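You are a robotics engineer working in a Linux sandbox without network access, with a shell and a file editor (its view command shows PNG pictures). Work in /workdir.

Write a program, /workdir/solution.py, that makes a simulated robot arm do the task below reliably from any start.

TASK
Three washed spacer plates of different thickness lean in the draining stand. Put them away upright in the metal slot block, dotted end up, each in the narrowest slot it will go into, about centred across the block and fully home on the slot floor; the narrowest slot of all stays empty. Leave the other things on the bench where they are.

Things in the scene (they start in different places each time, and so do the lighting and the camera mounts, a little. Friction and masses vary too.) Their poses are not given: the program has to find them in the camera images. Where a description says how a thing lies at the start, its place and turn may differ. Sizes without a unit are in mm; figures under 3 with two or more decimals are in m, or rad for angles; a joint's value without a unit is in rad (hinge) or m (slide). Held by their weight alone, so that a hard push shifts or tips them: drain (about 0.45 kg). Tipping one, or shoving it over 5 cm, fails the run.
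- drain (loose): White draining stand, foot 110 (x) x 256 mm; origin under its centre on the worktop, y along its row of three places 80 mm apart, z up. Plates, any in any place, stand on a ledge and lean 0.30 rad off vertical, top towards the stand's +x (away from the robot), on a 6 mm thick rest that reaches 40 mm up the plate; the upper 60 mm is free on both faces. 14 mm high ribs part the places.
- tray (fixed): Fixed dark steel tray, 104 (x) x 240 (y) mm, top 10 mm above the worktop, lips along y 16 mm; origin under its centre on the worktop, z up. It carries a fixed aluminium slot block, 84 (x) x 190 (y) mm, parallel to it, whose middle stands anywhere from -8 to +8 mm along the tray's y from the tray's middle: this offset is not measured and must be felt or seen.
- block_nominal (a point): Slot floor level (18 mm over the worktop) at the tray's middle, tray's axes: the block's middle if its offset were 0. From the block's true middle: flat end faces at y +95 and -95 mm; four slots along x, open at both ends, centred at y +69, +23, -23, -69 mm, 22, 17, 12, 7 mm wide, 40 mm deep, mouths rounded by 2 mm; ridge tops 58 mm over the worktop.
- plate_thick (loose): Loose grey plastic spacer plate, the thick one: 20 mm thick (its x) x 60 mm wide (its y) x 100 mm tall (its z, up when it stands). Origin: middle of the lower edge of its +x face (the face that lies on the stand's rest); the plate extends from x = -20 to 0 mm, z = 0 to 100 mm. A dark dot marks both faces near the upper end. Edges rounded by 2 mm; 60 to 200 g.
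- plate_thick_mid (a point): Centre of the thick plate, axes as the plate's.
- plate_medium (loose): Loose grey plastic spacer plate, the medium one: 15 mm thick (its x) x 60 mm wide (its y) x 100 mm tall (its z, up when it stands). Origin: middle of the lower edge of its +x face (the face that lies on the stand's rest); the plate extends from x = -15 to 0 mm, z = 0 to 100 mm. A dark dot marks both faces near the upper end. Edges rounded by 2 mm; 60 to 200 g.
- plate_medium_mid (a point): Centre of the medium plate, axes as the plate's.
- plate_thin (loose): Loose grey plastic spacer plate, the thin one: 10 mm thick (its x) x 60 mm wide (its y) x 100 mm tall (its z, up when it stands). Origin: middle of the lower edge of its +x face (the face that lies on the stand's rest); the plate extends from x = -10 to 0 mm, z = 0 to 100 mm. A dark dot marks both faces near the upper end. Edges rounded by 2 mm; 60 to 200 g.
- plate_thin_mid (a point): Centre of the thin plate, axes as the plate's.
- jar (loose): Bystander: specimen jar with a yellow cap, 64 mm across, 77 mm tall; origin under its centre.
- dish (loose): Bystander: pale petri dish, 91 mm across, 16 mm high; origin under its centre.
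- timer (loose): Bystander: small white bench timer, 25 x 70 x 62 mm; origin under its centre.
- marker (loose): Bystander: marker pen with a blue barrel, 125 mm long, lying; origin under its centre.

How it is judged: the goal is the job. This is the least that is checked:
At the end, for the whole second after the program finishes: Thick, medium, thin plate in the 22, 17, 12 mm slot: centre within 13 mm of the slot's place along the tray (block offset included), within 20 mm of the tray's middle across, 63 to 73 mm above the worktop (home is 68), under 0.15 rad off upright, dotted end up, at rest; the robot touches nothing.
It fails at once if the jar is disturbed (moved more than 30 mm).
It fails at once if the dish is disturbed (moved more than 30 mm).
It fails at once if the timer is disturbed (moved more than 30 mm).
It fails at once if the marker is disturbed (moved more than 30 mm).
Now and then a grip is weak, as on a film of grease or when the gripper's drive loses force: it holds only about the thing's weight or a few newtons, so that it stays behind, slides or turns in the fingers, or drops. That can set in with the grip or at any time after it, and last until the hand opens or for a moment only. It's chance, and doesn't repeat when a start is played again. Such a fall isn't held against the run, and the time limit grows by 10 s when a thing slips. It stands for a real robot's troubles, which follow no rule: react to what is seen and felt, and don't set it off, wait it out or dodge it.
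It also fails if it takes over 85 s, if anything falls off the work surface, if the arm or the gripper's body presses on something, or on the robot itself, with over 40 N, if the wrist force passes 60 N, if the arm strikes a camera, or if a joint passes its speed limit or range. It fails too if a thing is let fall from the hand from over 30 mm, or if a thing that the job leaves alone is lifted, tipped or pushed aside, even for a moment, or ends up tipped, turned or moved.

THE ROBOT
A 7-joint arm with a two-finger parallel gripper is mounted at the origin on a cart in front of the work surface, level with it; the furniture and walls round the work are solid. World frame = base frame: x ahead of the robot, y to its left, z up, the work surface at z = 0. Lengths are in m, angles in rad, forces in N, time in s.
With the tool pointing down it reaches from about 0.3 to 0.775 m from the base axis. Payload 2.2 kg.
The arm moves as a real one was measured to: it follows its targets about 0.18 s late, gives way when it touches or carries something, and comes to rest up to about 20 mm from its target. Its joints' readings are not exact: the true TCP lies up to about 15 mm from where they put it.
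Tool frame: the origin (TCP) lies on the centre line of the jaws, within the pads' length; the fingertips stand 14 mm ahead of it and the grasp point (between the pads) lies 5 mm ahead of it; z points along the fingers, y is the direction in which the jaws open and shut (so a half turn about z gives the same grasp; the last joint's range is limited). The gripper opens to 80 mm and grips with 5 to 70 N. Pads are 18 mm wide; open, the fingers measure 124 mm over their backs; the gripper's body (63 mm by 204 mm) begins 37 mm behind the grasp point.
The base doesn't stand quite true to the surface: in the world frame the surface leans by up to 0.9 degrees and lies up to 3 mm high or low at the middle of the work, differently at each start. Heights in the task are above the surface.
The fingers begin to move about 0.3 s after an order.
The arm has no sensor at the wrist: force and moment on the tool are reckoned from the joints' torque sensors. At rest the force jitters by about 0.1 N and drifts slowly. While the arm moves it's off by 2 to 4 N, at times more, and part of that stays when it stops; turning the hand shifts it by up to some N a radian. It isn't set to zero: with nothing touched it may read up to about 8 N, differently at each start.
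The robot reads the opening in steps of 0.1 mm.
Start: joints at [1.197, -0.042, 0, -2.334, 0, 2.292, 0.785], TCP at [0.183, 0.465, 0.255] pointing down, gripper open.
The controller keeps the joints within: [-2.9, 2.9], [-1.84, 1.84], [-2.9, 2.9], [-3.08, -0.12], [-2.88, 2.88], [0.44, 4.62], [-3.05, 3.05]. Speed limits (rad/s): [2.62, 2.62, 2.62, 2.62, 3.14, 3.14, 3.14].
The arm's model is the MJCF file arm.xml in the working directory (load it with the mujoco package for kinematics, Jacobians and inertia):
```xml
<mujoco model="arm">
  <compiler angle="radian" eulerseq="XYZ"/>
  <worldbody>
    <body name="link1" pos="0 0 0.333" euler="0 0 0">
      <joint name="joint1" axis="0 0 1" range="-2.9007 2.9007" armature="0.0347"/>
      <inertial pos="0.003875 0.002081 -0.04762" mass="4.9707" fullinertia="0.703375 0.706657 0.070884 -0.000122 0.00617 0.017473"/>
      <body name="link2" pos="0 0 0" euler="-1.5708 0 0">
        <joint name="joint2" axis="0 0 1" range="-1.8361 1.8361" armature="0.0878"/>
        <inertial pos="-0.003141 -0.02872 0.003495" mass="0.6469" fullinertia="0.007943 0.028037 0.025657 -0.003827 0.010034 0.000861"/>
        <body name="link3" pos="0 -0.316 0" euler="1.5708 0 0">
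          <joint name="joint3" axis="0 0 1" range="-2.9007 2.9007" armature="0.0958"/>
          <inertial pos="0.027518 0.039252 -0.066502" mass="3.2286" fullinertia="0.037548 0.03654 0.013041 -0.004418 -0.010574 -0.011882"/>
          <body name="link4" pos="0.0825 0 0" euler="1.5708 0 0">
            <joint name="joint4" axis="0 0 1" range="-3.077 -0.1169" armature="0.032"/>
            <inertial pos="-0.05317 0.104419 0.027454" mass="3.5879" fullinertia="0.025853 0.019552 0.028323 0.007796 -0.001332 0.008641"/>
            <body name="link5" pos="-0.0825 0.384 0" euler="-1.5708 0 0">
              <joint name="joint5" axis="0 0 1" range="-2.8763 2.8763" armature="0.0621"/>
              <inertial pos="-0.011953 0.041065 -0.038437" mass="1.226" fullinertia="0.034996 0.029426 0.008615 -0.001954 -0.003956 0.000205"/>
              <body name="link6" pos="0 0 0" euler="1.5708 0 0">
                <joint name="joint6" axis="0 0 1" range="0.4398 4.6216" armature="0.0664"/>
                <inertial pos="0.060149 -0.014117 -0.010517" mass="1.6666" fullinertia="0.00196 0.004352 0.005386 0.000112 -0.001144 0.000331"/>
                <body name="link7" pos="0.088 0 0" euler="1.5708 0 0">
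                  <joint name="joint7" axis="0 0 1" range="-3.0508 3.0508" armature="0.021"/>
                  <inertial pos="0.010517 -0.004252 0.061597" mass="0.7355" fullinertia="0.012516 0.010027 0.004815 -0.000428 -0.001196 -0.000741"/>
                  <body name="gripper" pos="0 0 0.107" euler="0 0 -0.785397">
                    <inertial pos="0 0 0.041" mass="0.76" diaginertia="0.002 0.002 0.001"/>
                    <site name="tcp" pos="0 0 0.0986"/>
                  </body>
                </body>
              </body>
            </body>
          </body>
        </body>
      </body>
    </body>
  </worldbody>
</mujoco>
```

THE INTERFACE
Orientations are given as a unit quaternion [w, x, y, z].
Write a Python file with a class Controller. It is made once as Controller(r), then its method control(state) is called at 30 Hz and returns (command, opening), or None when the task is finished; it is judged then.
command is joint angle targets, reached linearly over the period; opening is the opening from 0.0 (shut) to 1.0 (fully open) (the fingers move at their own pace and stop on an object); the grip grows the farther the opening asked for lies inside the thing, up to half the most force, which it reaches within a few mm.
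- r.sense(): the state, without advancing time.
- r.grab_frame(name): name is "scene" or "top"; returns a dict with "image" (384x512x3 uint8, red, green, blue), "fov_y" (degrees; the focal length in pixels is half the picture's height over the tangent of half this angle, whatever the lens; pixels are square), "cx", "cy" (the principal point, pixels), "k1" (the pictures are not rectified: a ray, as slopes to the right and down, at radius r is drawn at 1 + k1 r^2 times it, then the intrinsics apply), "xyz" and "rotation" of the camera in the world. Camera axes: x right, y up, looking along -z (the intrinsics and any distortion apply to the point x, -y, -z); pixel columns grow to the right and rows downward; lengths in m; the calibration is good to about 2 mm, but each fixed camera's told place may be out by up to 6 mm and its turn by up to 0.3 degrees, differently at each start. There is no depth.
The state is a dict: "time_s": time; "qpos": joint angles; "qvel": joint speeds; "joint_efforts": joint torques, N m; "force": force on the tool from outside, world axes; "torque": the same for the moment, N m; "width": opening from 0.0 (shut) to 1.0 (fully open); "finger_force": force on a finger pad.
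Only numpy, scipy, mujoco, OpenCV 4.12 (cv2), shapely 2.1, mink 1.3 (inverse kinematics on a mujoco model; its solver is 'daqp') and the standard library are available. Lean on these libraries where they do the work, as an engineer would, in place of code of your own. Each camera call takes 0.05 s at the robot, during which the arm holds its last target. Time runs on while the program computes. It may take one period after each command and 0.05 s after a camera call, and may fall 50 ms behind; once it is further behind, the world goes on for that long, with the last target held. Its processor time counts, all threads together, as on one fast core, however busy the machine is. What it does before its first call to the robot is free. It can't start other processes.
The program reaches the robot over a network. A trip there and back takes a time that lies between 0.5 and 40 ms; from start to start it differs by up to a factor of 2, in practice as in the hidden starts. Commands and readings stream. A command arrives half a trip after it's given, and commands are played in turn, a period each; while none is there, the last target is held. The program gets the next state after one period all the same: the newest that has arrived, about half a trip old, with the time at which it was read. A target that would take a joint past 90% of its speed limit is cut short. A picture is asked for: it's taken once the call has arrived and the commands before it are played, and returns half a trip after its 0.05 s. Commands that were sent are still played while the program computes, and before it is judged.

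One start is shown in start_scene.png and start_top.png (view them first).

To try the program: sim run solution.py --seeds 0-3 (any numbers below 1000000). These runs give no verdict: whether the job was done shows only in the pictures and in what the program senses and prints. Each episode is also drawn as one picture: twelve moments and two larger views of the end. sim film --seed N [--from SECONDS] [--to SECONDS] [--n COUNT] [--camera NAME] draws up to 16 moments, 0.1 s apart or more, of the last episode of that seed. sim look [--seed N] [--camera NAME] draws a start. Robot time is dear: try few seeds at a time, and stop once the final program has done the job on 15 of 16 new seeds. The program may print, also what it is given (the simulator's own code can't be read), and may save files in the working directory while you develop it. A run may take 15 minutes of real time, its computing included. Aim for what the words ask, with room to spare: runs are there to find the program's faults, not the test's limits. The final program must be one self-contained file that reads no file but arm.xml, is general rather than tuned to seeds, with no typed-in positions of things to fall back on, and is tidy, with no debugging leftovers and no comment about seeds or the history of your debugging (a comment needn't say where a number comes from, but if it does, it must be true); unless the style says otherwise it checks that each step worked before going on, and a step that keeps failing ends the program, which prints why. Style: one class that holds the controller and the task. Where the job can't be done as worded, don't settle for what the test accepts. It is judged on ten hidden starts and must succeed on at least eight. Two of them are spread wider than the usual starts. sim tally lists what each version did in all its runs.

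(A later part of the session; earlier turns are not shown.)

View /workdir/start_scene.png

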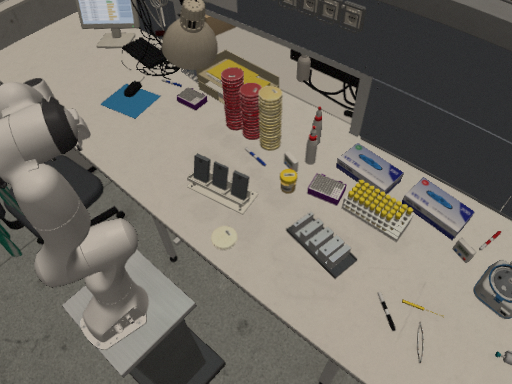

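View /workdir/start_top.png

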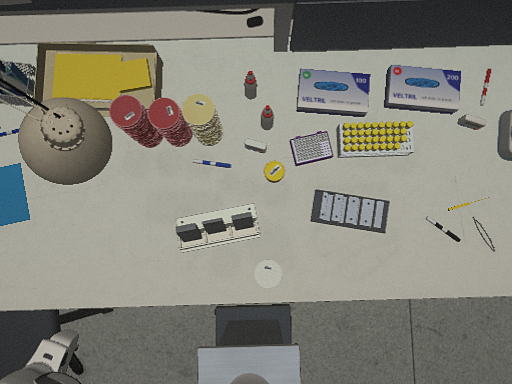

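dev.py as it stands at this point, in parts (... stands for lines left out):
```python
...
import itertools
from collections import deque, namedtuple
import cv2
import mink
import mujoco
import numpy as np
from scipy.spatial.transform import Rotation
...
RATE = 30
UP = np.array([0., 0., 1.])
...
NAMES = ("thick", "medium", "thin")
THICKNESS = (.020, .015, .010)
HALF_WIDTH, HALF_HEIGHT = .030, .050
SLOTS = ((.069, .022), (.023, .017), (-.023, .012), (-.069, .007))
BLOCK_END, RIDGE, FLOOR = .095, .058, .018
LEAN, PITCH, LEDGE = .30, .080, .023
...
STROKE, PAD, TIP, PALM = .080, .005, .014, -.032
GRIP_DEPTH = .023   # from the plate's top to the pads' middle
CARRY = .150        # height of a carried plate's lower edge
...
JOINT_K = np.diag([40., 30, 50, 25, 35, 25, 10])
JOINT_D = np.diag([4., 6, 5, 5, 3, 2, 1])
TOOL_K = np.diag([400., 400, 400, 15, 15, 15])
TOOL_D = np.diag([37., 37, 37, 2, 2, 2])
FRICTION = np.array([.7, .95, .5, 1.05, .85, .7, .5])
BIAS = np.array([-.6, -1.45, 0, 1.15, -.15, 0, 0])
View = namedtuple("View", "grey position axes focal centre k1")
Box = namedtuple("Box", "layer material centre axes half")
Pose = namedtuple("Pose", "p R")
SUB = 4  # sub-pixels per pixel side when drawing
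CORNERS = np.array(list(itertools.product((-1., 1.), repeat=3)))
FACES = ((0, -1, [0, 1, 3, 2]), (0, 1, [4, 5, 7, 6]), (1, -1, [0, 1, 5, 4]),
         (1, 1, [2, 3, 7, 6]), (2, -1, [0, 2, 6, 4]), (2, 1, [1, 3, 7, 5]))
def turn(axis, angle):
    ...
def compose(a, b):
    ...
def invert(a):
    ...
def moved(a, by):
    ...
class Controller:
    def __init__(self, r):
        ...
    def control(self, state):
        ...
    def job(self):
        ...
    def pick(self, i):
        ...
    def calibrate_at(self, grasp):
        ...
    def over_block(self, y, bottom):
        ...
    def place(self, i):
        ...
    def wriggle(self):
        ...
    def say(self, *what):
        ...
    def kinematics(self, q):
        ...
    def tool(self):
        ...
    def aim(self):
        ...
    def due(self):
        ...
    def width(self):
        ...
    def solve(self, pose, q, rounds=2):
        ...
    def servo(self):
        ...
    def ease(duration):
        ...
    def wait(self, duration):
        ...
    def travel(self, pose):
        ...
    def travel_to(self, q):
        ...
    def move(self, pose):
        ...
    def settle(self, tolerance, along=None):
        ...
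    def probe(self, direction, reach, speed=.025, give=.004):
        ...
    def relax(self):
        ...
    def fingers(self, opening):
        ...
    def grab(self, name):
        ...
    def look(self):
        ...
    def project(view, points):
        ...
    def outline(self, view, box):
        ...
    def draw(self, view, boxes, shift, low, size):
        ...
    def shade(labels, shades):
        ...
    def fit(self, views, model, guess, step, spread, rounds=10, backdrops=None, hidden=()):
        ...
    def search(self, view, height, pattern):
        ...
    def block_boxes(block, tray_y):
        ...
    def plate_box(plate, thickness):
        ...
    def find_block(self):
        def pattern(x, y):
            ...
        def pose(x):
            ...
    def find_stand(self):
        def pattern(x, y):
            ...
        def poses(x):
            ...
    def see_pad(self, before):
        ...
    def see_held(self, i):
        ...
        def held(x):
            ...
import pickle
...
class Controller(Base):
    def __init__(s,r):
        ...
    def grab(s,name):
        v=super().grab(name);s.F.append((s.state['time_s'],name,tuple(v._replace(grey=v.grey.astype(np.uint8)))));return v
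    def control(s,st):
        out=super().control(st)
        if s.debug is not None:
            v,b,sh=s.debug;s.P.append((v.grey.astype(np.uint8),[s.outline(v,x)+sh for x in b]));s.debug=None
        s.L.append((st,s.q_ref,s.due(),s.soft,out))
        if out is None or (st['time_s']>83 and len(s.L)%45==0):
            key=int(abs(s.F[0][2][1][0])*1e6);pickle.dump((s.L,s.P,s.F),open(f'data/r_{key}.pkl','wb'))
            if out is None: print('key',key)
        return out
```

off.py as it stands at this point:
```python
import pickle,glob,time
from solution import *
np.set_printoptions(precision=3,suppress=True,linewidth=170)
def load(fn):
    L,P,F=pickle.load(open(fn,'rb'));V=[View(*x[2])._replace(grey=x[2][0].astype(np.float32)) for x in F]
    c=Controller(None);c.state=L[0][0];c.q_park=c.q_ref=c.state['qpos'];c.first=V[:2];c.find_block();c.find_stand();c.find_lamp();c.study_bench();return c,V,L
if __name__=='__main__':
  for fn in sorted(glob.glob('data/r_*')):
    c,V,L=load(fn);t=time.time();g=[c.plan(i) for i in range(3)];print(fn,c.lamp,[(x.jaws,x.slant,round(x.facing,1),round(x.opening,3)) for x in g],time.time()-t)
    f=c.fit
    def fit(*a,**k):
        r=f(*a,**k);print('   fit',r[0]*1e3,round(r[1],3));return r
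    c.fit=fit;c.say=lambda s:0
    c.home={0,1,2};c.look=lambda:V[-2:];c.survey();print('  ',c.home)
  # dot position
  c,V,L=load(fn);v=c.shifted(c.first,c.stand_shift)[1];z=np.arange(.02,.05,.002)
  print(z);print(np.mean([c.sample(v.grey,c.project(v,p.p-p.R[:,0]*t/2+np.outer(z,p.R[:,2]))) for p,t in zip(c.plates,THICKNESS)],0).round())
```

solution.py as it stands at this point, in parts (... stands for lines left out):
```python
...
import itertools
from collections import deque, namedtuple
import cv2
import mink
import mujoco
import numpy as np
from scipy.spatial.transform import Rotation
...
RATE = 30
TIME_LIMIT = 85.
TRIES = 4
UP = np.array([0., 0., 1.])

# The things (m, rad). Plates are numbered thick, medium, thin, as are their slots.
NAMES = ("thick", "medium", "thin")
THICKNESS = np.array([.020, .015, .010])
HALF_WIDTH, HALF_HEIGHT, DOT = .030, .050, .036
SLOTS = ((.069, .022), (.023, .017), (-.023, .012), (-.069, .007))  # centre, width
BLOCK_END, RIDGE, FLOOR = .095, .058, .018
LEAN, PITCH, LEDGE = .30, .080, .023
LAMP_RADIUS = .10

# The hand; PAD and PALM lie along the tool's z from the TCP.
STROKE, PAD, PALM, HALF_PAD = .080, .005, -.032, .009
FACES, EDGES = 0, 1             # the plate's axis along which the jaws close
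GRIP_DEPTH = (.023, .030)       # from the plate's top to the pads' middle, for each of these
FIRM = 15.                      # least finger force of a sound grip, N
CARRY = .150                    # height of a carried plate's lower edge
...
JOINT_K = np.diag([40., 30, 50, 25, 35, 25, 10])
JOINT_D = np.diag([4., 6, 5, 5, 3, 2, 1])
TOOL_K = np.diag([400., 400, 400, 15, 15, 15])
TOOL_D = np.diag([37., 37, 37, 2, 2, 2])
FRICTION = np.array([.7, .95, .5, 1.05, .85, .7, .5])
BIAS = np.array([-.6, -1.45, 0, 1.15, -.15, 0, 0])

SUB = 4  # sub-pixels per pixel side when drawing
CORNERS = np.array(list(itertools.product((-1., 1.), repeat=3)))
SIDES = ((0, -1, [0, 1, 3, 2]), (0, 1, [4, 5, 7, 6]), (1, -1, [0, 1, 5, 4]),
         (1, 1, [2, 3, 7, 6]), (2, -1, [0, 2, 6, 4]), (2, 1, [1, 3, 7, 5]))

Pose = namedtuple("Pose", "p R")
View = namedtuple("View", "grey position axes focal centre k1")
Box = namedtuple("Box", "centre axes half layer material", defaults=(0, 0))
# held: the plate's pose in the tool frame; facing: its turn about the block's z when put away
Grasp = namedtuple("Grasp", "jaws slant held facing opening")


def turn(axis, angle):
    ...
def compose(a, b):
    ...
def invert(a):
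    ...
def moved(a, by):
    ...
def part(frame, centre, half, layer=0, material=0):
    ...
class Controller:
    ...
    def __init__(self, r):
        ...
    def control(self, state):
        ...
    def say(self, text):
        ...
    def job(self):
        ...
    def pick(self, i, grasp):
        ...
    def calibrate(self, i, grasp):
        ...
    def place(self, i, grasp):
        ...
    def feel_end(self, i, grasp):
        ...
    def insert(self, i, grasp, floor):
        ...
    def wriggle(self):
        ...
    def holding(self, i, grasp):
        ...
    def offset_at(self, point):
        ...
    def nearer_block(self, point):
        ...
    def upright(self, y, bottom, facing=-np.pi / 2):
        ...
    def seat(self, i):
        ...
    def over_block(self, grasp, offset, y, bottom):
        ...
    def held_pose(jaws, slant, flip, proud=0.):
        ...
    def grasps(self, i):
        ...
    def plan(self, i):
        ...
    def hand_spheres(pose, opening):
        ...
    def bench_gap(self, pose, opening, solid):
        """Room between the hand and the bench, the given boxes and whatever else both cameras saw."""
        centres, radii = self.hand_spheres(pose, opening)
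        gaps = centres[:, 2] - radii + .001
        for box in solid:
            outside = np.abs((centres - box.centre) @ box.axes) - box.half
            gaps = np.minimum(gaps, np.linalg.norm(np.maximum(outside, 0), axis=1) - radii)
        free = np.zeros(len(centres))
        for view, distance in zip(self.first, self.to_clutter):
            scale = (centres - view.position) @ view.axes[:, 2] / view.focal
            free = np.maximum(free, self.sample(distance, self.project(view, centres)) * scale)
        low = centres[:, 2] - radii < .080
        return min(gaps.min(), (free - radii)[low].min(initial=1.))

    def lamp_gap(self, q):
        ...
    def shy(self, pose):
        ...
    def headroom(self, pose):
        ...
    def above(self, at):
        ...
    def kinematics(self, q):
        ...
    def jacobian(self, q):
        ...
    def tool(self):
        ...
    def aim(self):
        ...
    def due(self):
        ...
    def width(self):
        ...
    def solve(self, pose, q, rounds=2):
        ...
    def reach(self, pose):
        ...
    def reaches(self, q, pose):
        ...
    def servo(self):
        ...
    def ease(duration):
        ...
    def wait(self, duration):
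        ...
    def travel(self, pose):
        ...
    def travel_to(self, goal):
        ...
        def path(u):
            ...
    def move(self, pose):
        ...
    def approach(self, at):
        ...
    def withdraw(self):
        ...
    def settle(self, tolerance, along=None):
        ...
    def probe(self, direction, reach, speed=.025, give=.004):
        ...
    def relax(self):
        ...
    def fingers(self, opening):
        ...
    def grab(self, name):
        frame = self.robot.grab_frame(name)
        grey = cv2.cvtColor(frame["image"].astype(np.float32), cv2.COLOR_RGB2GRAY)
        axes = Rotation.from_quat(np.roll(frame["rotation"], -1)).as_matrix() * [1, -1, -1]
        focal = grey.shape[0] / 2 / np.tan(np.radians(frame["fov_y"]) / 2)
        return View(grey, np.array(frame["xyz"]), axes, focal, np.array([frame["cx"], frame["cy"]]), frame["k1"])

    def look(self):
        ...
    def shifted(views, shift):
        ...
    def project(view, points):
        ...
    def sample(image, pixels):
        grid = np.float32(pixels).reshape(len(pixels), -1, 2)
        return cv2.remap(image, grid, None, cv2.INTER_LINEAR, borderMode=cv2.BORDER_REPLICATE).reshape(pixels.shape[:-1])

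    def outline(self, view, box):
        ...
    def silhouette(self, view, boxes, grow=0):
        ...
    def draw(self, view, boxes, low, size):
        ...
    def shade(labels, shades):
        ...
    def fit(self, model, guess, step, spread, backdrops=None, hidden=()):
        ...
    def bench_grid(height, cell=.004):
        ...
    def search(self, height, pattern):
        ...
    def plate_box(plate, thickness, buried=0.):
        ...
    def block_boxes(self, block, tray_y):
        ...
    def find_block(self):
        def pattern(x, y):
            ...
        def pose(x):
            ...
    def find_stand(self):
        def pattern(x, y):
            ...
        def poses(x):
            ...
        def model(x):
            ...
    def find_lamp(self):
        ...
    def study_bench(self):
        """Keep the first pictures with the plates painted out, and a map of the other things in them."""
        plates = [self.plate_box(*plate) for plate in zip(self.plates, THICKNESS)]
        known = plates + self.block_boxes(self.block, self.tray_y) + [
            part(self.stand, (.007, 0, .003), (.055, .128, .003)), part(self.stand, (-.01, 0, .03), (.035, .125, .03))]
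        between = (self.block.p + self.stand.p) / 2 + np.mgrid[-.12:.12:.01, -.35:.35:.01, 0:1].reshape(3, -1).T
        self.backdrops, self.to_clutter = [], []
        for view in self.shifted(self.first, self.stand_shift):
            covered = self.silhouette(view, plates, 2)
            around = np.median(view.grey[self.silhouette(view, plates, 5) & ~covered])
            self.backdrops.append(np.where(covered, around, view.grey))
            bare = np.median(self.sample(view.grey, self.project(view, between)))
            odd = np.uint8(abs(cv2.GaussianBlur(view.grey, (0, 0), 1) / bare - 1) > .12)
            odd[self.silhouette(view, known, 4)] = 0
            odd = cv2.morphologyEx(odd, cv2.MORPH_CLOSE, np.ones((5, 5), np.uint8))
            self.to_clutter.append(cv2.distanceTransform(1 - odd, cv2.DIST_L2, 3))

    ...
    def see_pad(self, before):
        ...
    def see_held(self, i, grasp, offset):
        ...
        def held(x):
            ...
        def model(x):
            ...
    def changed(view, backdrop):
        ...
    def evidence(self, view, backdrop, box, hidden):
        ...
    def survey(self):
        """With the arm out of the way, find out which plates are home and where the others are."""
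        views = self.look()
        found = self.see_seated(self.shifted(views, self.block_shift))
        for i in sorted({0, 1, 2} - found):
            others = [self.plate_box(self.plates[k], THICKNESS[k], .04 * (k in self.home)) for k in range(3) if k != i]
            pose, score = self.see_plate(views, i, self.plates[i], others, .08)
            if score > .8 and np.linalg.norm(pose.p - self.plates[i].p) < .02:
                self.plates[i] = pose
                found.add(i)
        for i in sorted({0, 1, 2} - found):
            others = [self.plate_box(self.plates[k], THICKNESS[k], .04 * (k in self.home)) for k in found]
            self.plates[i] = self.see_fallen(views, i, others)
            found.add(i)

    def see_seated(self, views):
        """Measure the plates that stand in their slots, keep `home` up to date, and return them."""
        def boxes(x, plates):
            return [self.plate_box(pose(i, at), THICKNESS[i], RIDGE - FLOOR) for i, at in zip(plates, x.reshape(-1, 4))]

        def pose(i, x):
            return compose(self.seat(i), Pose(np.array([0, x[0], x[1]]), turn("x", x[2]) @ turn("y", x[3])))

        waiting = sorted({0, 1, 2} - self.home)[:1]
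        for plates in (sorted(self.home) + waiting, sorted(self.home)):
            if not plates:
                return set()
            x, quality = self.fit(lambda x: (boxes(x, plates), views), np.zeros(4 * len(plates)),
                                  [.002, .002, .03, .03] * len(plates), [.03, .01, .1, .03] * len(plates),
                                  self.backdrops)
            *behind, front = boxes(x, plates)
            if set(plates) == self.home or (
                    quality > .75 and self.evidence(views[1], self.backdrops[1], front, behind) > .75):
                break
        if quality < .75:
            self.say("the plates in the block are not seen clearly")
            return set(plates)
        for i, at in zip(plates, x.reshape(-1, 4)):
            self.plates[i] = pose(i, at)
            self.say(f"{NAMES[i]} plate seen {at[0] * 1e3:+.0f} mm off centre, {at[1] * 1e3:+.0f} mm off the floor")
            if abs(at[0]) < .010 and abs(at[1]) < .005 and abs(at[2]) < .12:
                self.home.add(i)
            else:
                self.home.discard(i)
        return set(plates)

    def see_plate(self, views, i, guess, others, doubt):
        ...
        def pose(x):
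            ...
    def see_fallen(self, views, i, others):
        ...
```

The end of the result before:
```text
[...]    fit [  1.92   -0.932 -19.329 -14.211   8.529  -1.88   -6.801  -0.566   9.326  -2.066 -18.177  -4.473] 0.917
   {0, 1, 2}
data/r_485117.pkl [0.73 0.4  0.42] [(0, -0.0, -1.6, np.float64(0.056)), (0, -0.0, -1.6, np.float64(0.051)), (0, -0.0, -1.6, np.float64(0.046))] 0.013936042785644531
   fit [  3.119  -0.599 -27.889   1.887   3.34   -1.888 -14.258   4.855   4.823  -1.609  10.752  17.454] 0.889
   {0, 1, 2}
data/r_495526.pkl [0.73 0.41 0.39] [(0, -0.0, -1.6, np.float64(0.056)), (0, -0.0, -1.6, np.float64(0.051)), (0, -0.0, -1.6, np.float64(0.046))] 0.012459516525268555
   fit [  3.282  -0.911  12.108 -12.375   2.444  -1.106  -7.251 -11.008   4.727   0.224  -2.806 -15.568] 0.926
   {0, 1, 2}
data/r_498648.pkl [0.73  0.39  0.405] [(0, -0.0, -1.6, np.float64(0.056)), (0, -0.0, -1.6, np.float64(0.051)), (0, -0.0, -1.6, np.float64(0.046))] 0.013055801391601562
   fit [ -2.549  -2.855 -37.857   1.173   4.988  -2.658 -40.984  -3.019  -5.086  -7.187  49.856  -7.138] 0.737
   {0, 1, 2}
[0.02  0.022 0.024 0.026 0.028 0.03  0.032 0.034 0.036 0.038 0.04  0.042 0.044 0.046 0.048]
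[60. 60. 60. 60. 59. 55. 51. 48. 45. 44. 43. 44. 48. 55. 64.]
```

```bash
cd /workdir; python - <<'E'
s=open('solution.py').read()
s=s.replace(".030, .050, .036",".030, .050, .039")
s=s.replace("""            return [self.plate_box(pose(i, at), THICKNESS[i], RIDGE - FLOOR) for i, at in zip(plates, x.reshape(-1, 4))]""","""            return [self.plate_box(pose(i, at), THICKNESS[i], RIDGE - FLOOR - at[1])
                    for i, at in zip(plates, x.reshape(-1, 4))]""")
s=s.replace("abs(at[1]) < .005","at[1] < .005")
open('solution.py','w').write(s)
E
OMP_NUM_THREADS=1 python off.py | grep fit; cat > off2.py <<'E'
from off import *
c,V,L=load('data/r_498648.pkl');c2,V2,_=load('data/r_467784.pkl')
cv2.imwrite('o.png',np.vstack([np.hstack([cv2.resize(cv2.getRectSubPix(v.grey,(101,81),tuple(k.project(v,k.block.p+[0,0,.05]))),None,fx=5,fy=5,interpolation=cv2.INTER_CUBIC) for v in W[-2:]]+[cv2.resize((255*(d>0)).astype(np.float32),(540,405)) for d in k.to_clutter]) for k,W in((c,V),(c2,V2))]).clip(0,255).astype(np.uint8))
class R:
    def grab_frame(s,n): return s.d[n][0]
for fn in sorted(glob.glob('data/f_*')):
    r=R();r.d=pickle.load(open(fn,'rb'));c=Controller(r);c.state=r.d['st'];c.q_park=c.q_ref=c.state['qpos'];c.first=c.look();c.find_block();c.find_stand();c.find_lamp();c.study_bench()
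    g=[c.plan(i) for i in range(3)];V=[c.grab('top'),c.grab('scene')]
    sc=[]
    for i in range(3):
        p,s=c.see_plate(V,i,c.plates[i],[c.plate_box(c.plates[k],THICKNESS[k]) for k in range(3) if k!=i],.08);sc+=[s,np.linalg.norm(p.p-c.plates[i].p)*1e3,Rotation.from_matrix(p.R@c.plates[i].R.T).magnitude()]
    print(c.stand.p[:2],[(x.slant,round(x.facing),round(float(x.opening)*1e3)) for x in g],np.array(sc).round(2))
E
OMP_NUM_THREADS=1 python off2.py
```

View /workdir/o.png

```text
   fit [  1.766  -0.496   8.883   2.473  -0.867  -0.618  -1.715 -19.548   1.187  -0.44   14.025 -16.611] 0.889
   fit [  3.9    -0.806  16.746  -2.407   3.681  -0.677  13.422 -15.429   6.091  -0.433  15.767 -22.814] 0.919
   fit [  0.421  -0.752 -18.649  23.165   0.46   -1.249 -11.774   6.353   1.8    -2.019   5.165  -3.845] 0.923
   fit [ 1.357 -2.02   5.256 14.378  0.861 -1.258 17.328  6.457  1.658 -0.703 30.868 -1.792] 0.898
   fit [ 2.308  1.822 10.466 37.211  2.379  1.052 10.498 27.206  5.105 -0.452  7.813 14.56 ] 0.889
   fit [  1.887   0.375 -14.543  -0.678   2.977   0.609   6.035  -0.907   1.893   0.561   0.843  -9.71 ] 0.921
   fit [  0.388  -2.656 -32.223  -7.343   3.827  -3.371 -27.692  -9.01    1.499  -2.577 -40.206 -12.067] 0.881
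   fit [-1.895 -0.539  2.076 16.436 -1.105 -1.442 26.262 12.564  0.086 -2.694 -0.157  4.006] 0.916
   fit [  2.458   0.997 -22.928   1.048   3.716   0.896  -9.4     0.464   3.59    0.937   5.157   0.826] 0.91
   fit [  1.703   1.611 -12.405   7.015   8.566   0.792  -0.61   12.978   9.32   -0.257 -11.741   4.423] 0.892
   fit [  3.027   1.87  -19.168  13.927   3.314  -0.216  -6.177  13.317   4.601  -0.121  12.619  24.368] 0.87
   fit [ 3.259  1.525 23.391  3.538  2.432  0.741 -0.247 -0.432  4.688  1.171 -1.011 -9.473] 0.921
   fit [  -2.735   -1.585  -32.233   -0.411    4.75    -2.125  -24.857  -10.715  -10.065  -52.159 -103.676  119.683] 0.896
[0.469 0.179] [(-0.0, -2, 56), (-0.0, -2, 51), (-0.0, -2, 46)] [0.9  0.25 0.02 0.88 0.82 0.02 0.88 0.49 0.02]
[ 0.451 -0.29 ] [(-0.0, -2, 56), (-0.0, -2, 51), (-0.0, -2, 46)] [0.9  0.28 0.02 0.92 1.1  0.02 0.89 0.94 0.02]
[0.498 0.088] [(-0.0, -2, 56), (-0.0, -2, 51), (-0.0, -2, 46)] [0.86 0.28 0.02 0.86 0.88 0.01 0.85 0.45 0.01]
[ 0.544 -0.326] [(-0.0, -2, 56), (-0.0, -2, 51), (-0.0, -2, 46)] [0.88 0.22 0.01 0.91 1.16 0.01 0.9  0.68 0.01]
[ 0.478 -0.222] [(-0.0, -2, 56), (-0.0, -2, 51), (-0.0, -2, 46)] [0.9  0.27 0.01 0.92 0.67 0.02 0.88 0.82 0.02]
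[ 0.535 -0.354] [(-0.0, -2, 56), (-0.0, -2, 51), (-0.0, -2, 46)] [0.87 0.66 0.01 0.89 0.94 0.02 0.84 0.61 0.01]
[0.499 0.131] [(-0.0, -2, 56), (-0.0, -2, 51), (-0.0, -2, 46)] [0.91 0.61 0.01 0.89 0.58 0.01 0.88 0.78 0.01]
[0.499 0.123] [(-0.0, -2, 56), (-0.0, -2, 51), (-0.0, -2, 46)] [0.92 0.4  0.01 0.91 0.47 0.   0.91 0.24 0.02]
[ 0.465 -0.292] [(-0.0, -2, 56), (-0.0, -2, 51), (-0.0, -2, 46)] [0.86 0.29 0.01 0.91 0.55 0.01 0.86 0.48 0.01]
[ 0.511 -0.304] [(-0.0, -2, 56), (-0.0, -2, 51), (-0.0, -2, 46)] [0.9  0.39 0.02 0.89 0.13 0.02 0.88 0.09 0.02]
[0.538 0.148] [(-0.0, -2, 56), (-0.0, -2, 51), (-0.25, -2, 46)] [0.8  0.68 0.02 0.83 0.3  0.02 0.82 0.37 0.01]
[ 0.498 -0.26 ] [(-0.0, -2, 56), (-0.0, -2, 51), (-0.0, -2, 46)] [0.87 1.   0.01 0.85 0.25 0.01 0.87 0.48 0.01]
[0.5   0.151] [(-0.0, -2, 56), (-0.0, -2, 51), (-0.0, -2, 46)] [0.83 0.57 0.02 0.79 0.32 0.01 0.89 1.07 0.01]
[ 0.482 -0.317] [(-0.0, -2, 56), (-0.0, -2, 51), (-0.0, -2, 46)] [0.88 0.18 0.02 0.86 1.27 0.02 0.88 1.32 0.02]
[0.476 0.202] [(-0.0, -2, 56), (-0.0, -2, 51), (-0.0, -2, 46)] [0.9  0.25 0.02 0.88 0.3  0.03 0.88 0.31 0.02]
[0.465 0.166] [(-0.0, -2, 56), (-0.0, -2, 51), (-0.0, -2, 46)] [0.91 0.88 0.01 0.89 0.19 0.01 0.9  0.58 0.01]
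[0.428 0.169] [(-0.0, -2, 56), (-0.0, -2, 51), (-0.0, -2, 46)] [0.86 0.91 0.02 0.88 1.6  0.02 0.85 0.3  0.01]
[0.542 0.182] [(-0.0, -2, 56), (-0.0, -2, 51), (-0.25, -2, 46)] [0.87 0.29 0.02 0.88 0.22 0.01 0.9  0.65 0.01]
[ 0.461 -0.322] [(-0.0, -2, 56), (-0.0, -2, 51), (-0.0, -2, 46)] [0.9  0.43 0.01 0.84 0.13 0.01 0.85 0.39 0.01]
[0.421 0.208] [(-0.0, -2, 56), (-0.0, -2, 51), (-0.0, -2, 46)] [0.92 0.75 0.01 0.88 0.53 0.02 0.89 1.05 0.01]
[0.532 0.09 ] [(-0.0, -2, 56), (-0.0, -2, 51), (-0.0, -2, 46)] [0.94 1.15 0.02 0.93 0.12 0.02 0.92 1.27 0.02]
[ 0.499 -0.231] [(-0.0, -2, 56), (-0.0, -2, 51), (-0.0, -2, 46)] [0.83 0.53 0.02 0.82 0.42 0.01 0.87 0.99 0.02]
[0.538 0.182] [(-0.0, -2, 56), (-0.0, -2, 51), (-0.0, -2, 46)] [0.92 1.81 0.02 0.89 0.19 0.02 0.9  1.77 0.02]
[ 0.535 -0.256] [(-0.0, -2, 56), (-0.0, -2, 51), (-0.0, -2, 46)] [0.85 0.07 0.   0.86 1.2  0.01 0.88 1.75 0.01]
[0.484 0.118] [(-0.0, -2, 56), (-0.0, -2, 51), (-0.0, -2, 46)] [0.88 0.46 0.02 0.86 0.72 0.01 0.84 0.6  0.02]
[ 0.5   -0.336] [(-0.0, -2, 56), (-0.0, -2, 51), (-0.0, -2, 46)] [0.87 0.5  0.02 0.88 0.29 0.01 0.86 0.21 0.02]
[ 0.509 -0.268] [(-0.0, -2, 56), (-0.0, -2, 51), (-0.0, -2, 46)] [0.91 0.24 0.01 0.9  1.13 0.01 0.92 1.72 0.01]
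[0.557 0.218] [(-0.25, -2, 56), (-0.0, -2, 51), (-0.0, -2, 46)] [0.89 0.45 0.01 0.83 0.31 0.01 0.83 0.3  0.01]
```

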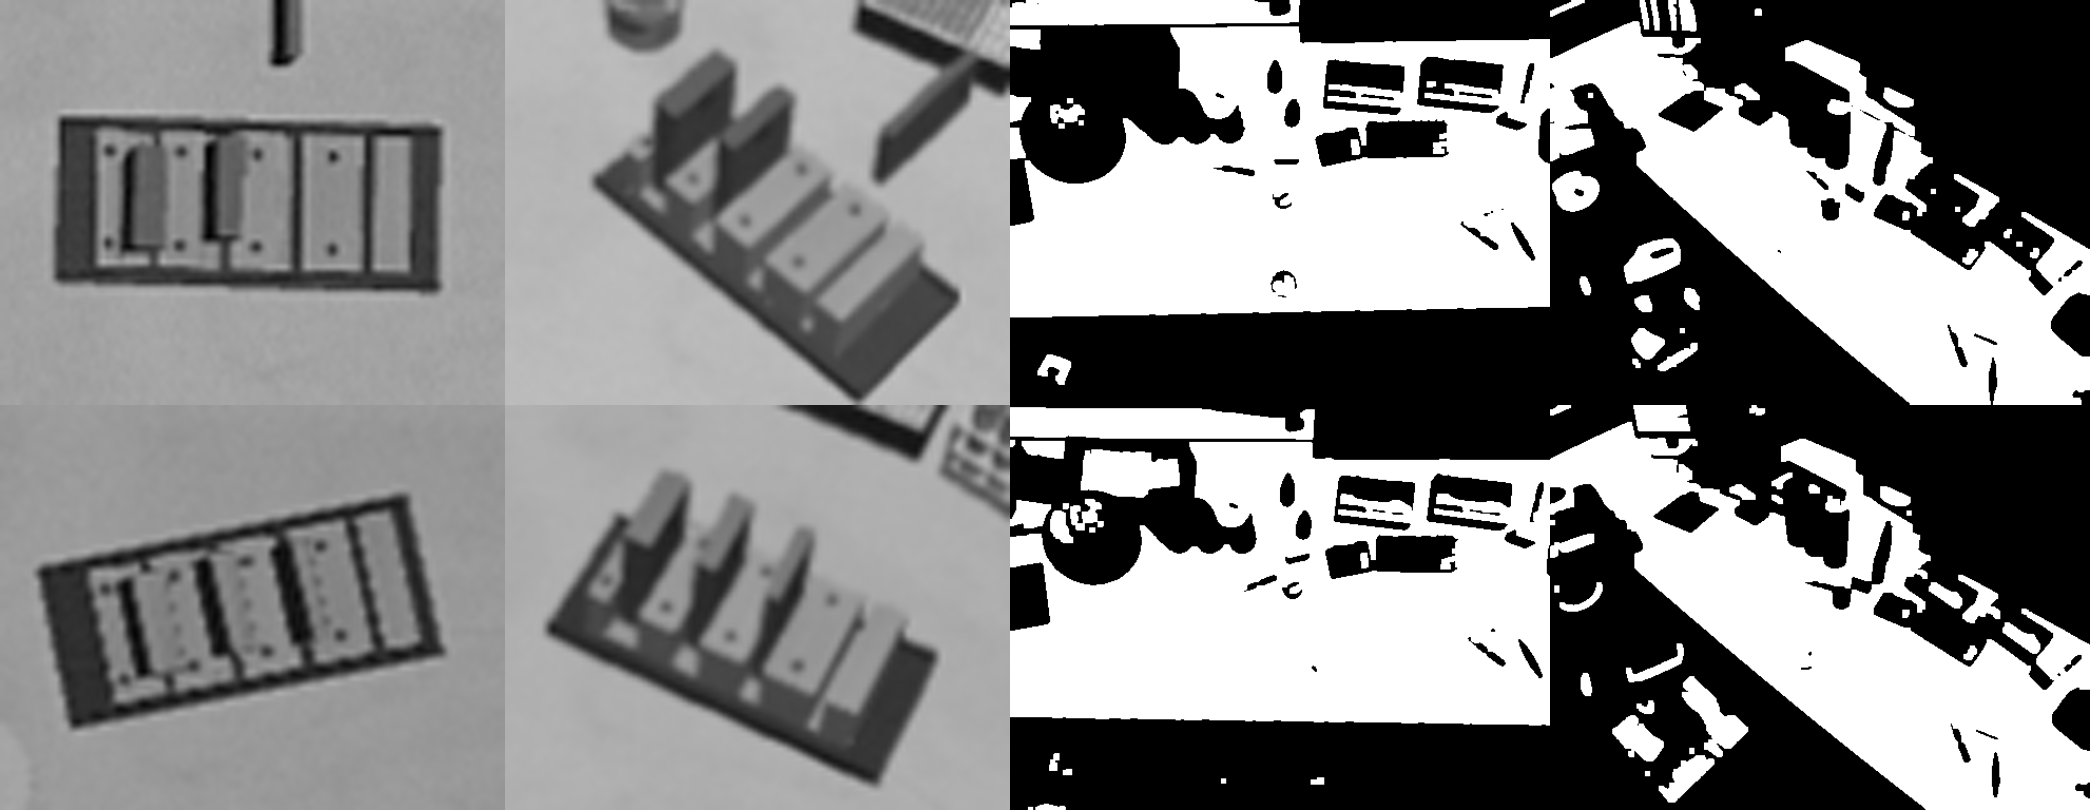

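```bash
cd /workdir; python - <<'E'
s=open('solution.py').read()
a=s.index("        waiting = sorted({0, 1, 2} - self.home)[:1]");b=s.index("        for i, at in zip(plates, x.reshape(-1, 4)):\n            self.plates")
s=s[:a]+'''        plates = sorted(self.home) + sorted({0, 1, 2} - self.home)[:1]
        while plates:
            x, quality = self.fit(lambda x: (boxes(x, plates), views), np.zeros(4 * len(plates)),
                                  [.002, .002, .03, .03] * len(plates), [.03, .01, .1, .03] * len(plates),
                                  self.backdrops)
            drawn = boxes(x, plates)
            present = [self.evidence(views[1], self.backdrops[1], box, drawn[:n] + drawn[n + 1:])
                       * (x[4 * n + 1] > -.012) for n, box in enumerate(drawn)]
            if min(present) < .4:
                self.home.discard(plates.pop(np.argmin(present)))
            elif quality > .75:
                break
            elif plates[-1] not in self.home:
                plates.pop()
            else:
                self.say("the plates in the block are not seen clearly")
                return set(plates)
'''+s[b:]
s=s.replace('''"grey position axes''','''"colour grey position axes''')
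s=s.replace('''        grey = cv2.cvtColor(frame["image"].astype(np.float32), cv2.COLOR_RGB2GRAY)
''','''        colour = np.float32(frame["image"])
''').replace("focal = grey.shape[0]","focal = colour.shape[0]").replace('''View(grey, np.array(frame["xyz"]), axes, focal, np.array''','''View(colour, cv2.cvtColor(colour, cv2.COLOR_RGB2GRAY), np.array(frame["xyz"]), axes, focal,
                    np.array''')
s=s.replace('''            bare = np.median(self.sample(view.grey, self.project(view, between)))
            odd = np.uint8(abs(cv2.GaussianBlur(view.grey, (0, 0), 1) / bare - 1) > .12)
''','''            bare = np.median(self.sample(view.colour, self.project(view, between)), axis=0)
            odd = np.uint8(abs(cv2.GaussianBlur(view.colour, (0, 0), 1) / bare - 1).max(2) > .10)
''').replace("cv2.MORPH_CLOSE, np.ones((5, 5)","cv2.MORPH_CLOSE, np.ones((7, 7)")
s=s.replace('''        return cv2.remap(image, grid, None, cv2.INTER_LINEAR, borderMode=cv2.BORDER_REPLICATE).reshape(pixels.shape[:-1])''','''        values = cv2.remap(image, grid, None, cv2.INTER_LINEAR, borderMode=cv2.BORDER_REPLICATE)
        return values.reshape(pixels.shape[:-1] + image.shape[2:])''')
s=s.replace('''        free = np.zeros(len(centres))
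        for view, distance in zip(self.first, self.to_clutter):
            scale = (centres - view.position) @ view.axes[:, 2] / view.focal
            free = np.maximum(free, self.sample(distance, self.project(view, centres)) * scale)
        low = centres[:, 2] - radii < .080
        return min(gaps.min(), (free - radii)[low].min(initial=1.))''','''        top, scene = (self.sample(distance, self.project(view, centres))
                      * ((centres - view.position) @ view.axes[:, 2]) / view.focal
                      for view, distance in zip(self.first, self.to_clutter))
        lowest = centres[:, 2] - radii
        free = np.where(lowest < .020, top, np.maximum(top, scene))  # flat, pale things show best from above
        return min(gaps.min(), (free - radii)[lowest < .080].min(initial=1.))''')
s=s.replace("if score > .8 and","if score > .7 and")
open('solution.py','w').write(s)
w=open('wrap.txt').read().replace("v._replace(grey=v.grey.astype(np.uint8))","v._replace(grey=v.grey.astype(np.uint8),colour=v.colour.astype(np.uint8))").replace("s.F[0][2][1][0]","s.F[0][2][2][0]")
open('wrap.txt','w').write(w)
o=open('off.py').read().replace("V=[View(*x[2])._replace(grey=x[2][0].astype(np.float32)) for x in F]","V=[View(*(x[2] if len(x[2])==7 else (np.dstack([x[2][0]]*3),*x[2]))) for x in F];V=[v._replace(grey=np.float32(v.grey),colour=np.float32(v.colour)) for v in V]")
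o=o.replace("c.fit=fit;c.say=lambda s:0","""e=c.evidence
    def ev(*a):
        r=e(*a);print(round(r,2),end=' ');return r
    c.evidence=ev;c.say=lambda s:0
    if '498648' in fn: c.fit=fit;c.say=print""").replace("c.home={0,1,2};","c.home={0,1,2};c.plates=[c.seat(i) for i in range(3)];").replace("print('  ',c.home)","print('  ',c.home)\n    if len(c.home)<3: print(c.plates[2]);c.stand_offset=np.zeros(3);print(c.plan(2))")
open('off.py','w').write(o)
E
OMP_NUM_THREADS=1 python off.py | grep -v ^data;cat > off2.py <<'E'
from off import *
class R:
    def grab_frame(s,n): return s.d[n][0]
ims=[]
for fn in sorted(glob.glob('data/f_*'))[:6]:
    r=R();r.d=pickle.load(open(fn,'rb'));c=Controller(r);c.state=r.d['st'];c.q_park=c.q_ref=c.state['qpos'];c.first=c.look();c.find_block();c.find_stand();c.find_lamp();c.study_bench()
    ims.append(np.hstack([(255*(d>0)).astype(np.uint8) for d in c.to_clutter]))
cv2.imwrite('o.png',np.hstack([np.vstack(ims[:3]),np.vstack(ims[3:])])[::2,::2])
E
python off2.py
```

View /workdir/o.png

```text
0.98 1.0 1.0    {0, 1, 2}
1.0 1.0 0.99    {0, 1, 2}
1.0 0.99 0.98    {0, 1, 2}
1.0 0.99 1.0    {0, 1, 2}
0.99 1.0 1.0    {0, 1, 2}
1.0 0.99 1.0    {0, 1, 2}
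0.93 0.96 0.98    {0, 1, 2}
0.96 0.99 0.98    {0, 1, 2}
1.0 0.99 0.98    {0, 1, 2}
1.0 1.0 1.0    {0, 1, 2}
1.0 1.0 1.0    {0, 1, 2}
1.0 0.99 1.0    {0, 1, 2}
   fit [  -2.735   -1.585  -32.233   -0.411    4.75    -2.125  -24.857  -10.715  -10.065  -52.159 -103.676  119.683] 0.896
1.0 1.0 0.0    fit [ -2.672  -1.925 -32.492  -4.237   4.655  -2.332 -32.72  -12.123] 0.913
1.0 1.0 thick plate seen -3 mm off centre, -2 mm off the floor
medium plate seen +5 mm off centre, -2 mm off the floor
   fit [   3.055  -11.802   -4.27  -172.338  -70.427   58.027] 0.727
0.0 0.0    fit [ -2.125 -20.845  39.725  87.686 527.247 193.338] 0.087
0.35 0.93    fit [ -0.54   -0.052  17.748 -62.652  27.992   7.761] 0.397
1.0 0.88    fit [-10.962   1.696  -3.56  -64.529 675.621  63.974] 0.192
0.37 1.0    fit [-10.638  -1.389  12.744 104.223 -98.114  18.896] 0.188
0.39 1.0    fit [ -6.491 -10.639  19.904 101.105 191.368  79.552] 0.159
0.36 0.94    fit [ -6.443  -6.704  17.799 -43.43  851.047 159.482] 0.15
0.36 0.94    fit [   2.692    7.09    -8.112  243.743 -536.934  -25.611] 0.358
0.71 0.81    fit [  -6.343   -1.586   -4.775  478.613  428.666 -202.984] 0.123
0.33 0.83    fit [ -5.85   -8.491  17.964 360.821 607.749  30.266] 0.146
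0.35 0.93    fit [  -6.362   -6.616   18.185 -270.236  424.387  232.355] 0.141
0.36 0.94    fit [  -7.486   -6.941    2.882 -694.302  290.395  333.924] 0.153
0.35 0.94    fit [   1.783    8.626  -29.171 -108.172 -229.017   43.716] 0.127
0.79 0.64    fit [ -3.573  -1.686  -9.655 -58.761 138.679   5.608] 0.22
0.72 0.8    fit [   3.342   -2.513   46.706  -82.589 -226.376   26.291] 0.088
0.7 0.0    fit [ -2.852  -9.07   42.313 -64.976 160.275 -12.849] 0.016
0.74 0.0 
Traceback (most recent call last):
  File "/workdir/off.py", line 18, in <module>
    c.home={0,1,2};c.plates=[c.seat(i) for i in range(3)];c.look=lambda:V[-2:];c.survey();print('  ',c.home)
                                                                               ~~~~~~~~^^
  File "/workdir/solution.py", line 887, in survey
    self.plates[i] = self.see_fallen(views, i, others)
                     ~~~~~~~~~~~~~~~^^^^^^^^^^^^^^^^^^
  File "/workdir/solution.py", line 963, in see_fallen
    raise RuntimeError(f"it is not clear how the {NAMES[i]} plate lies")
RuntimeError: it is not clear how the thin plate lies
```

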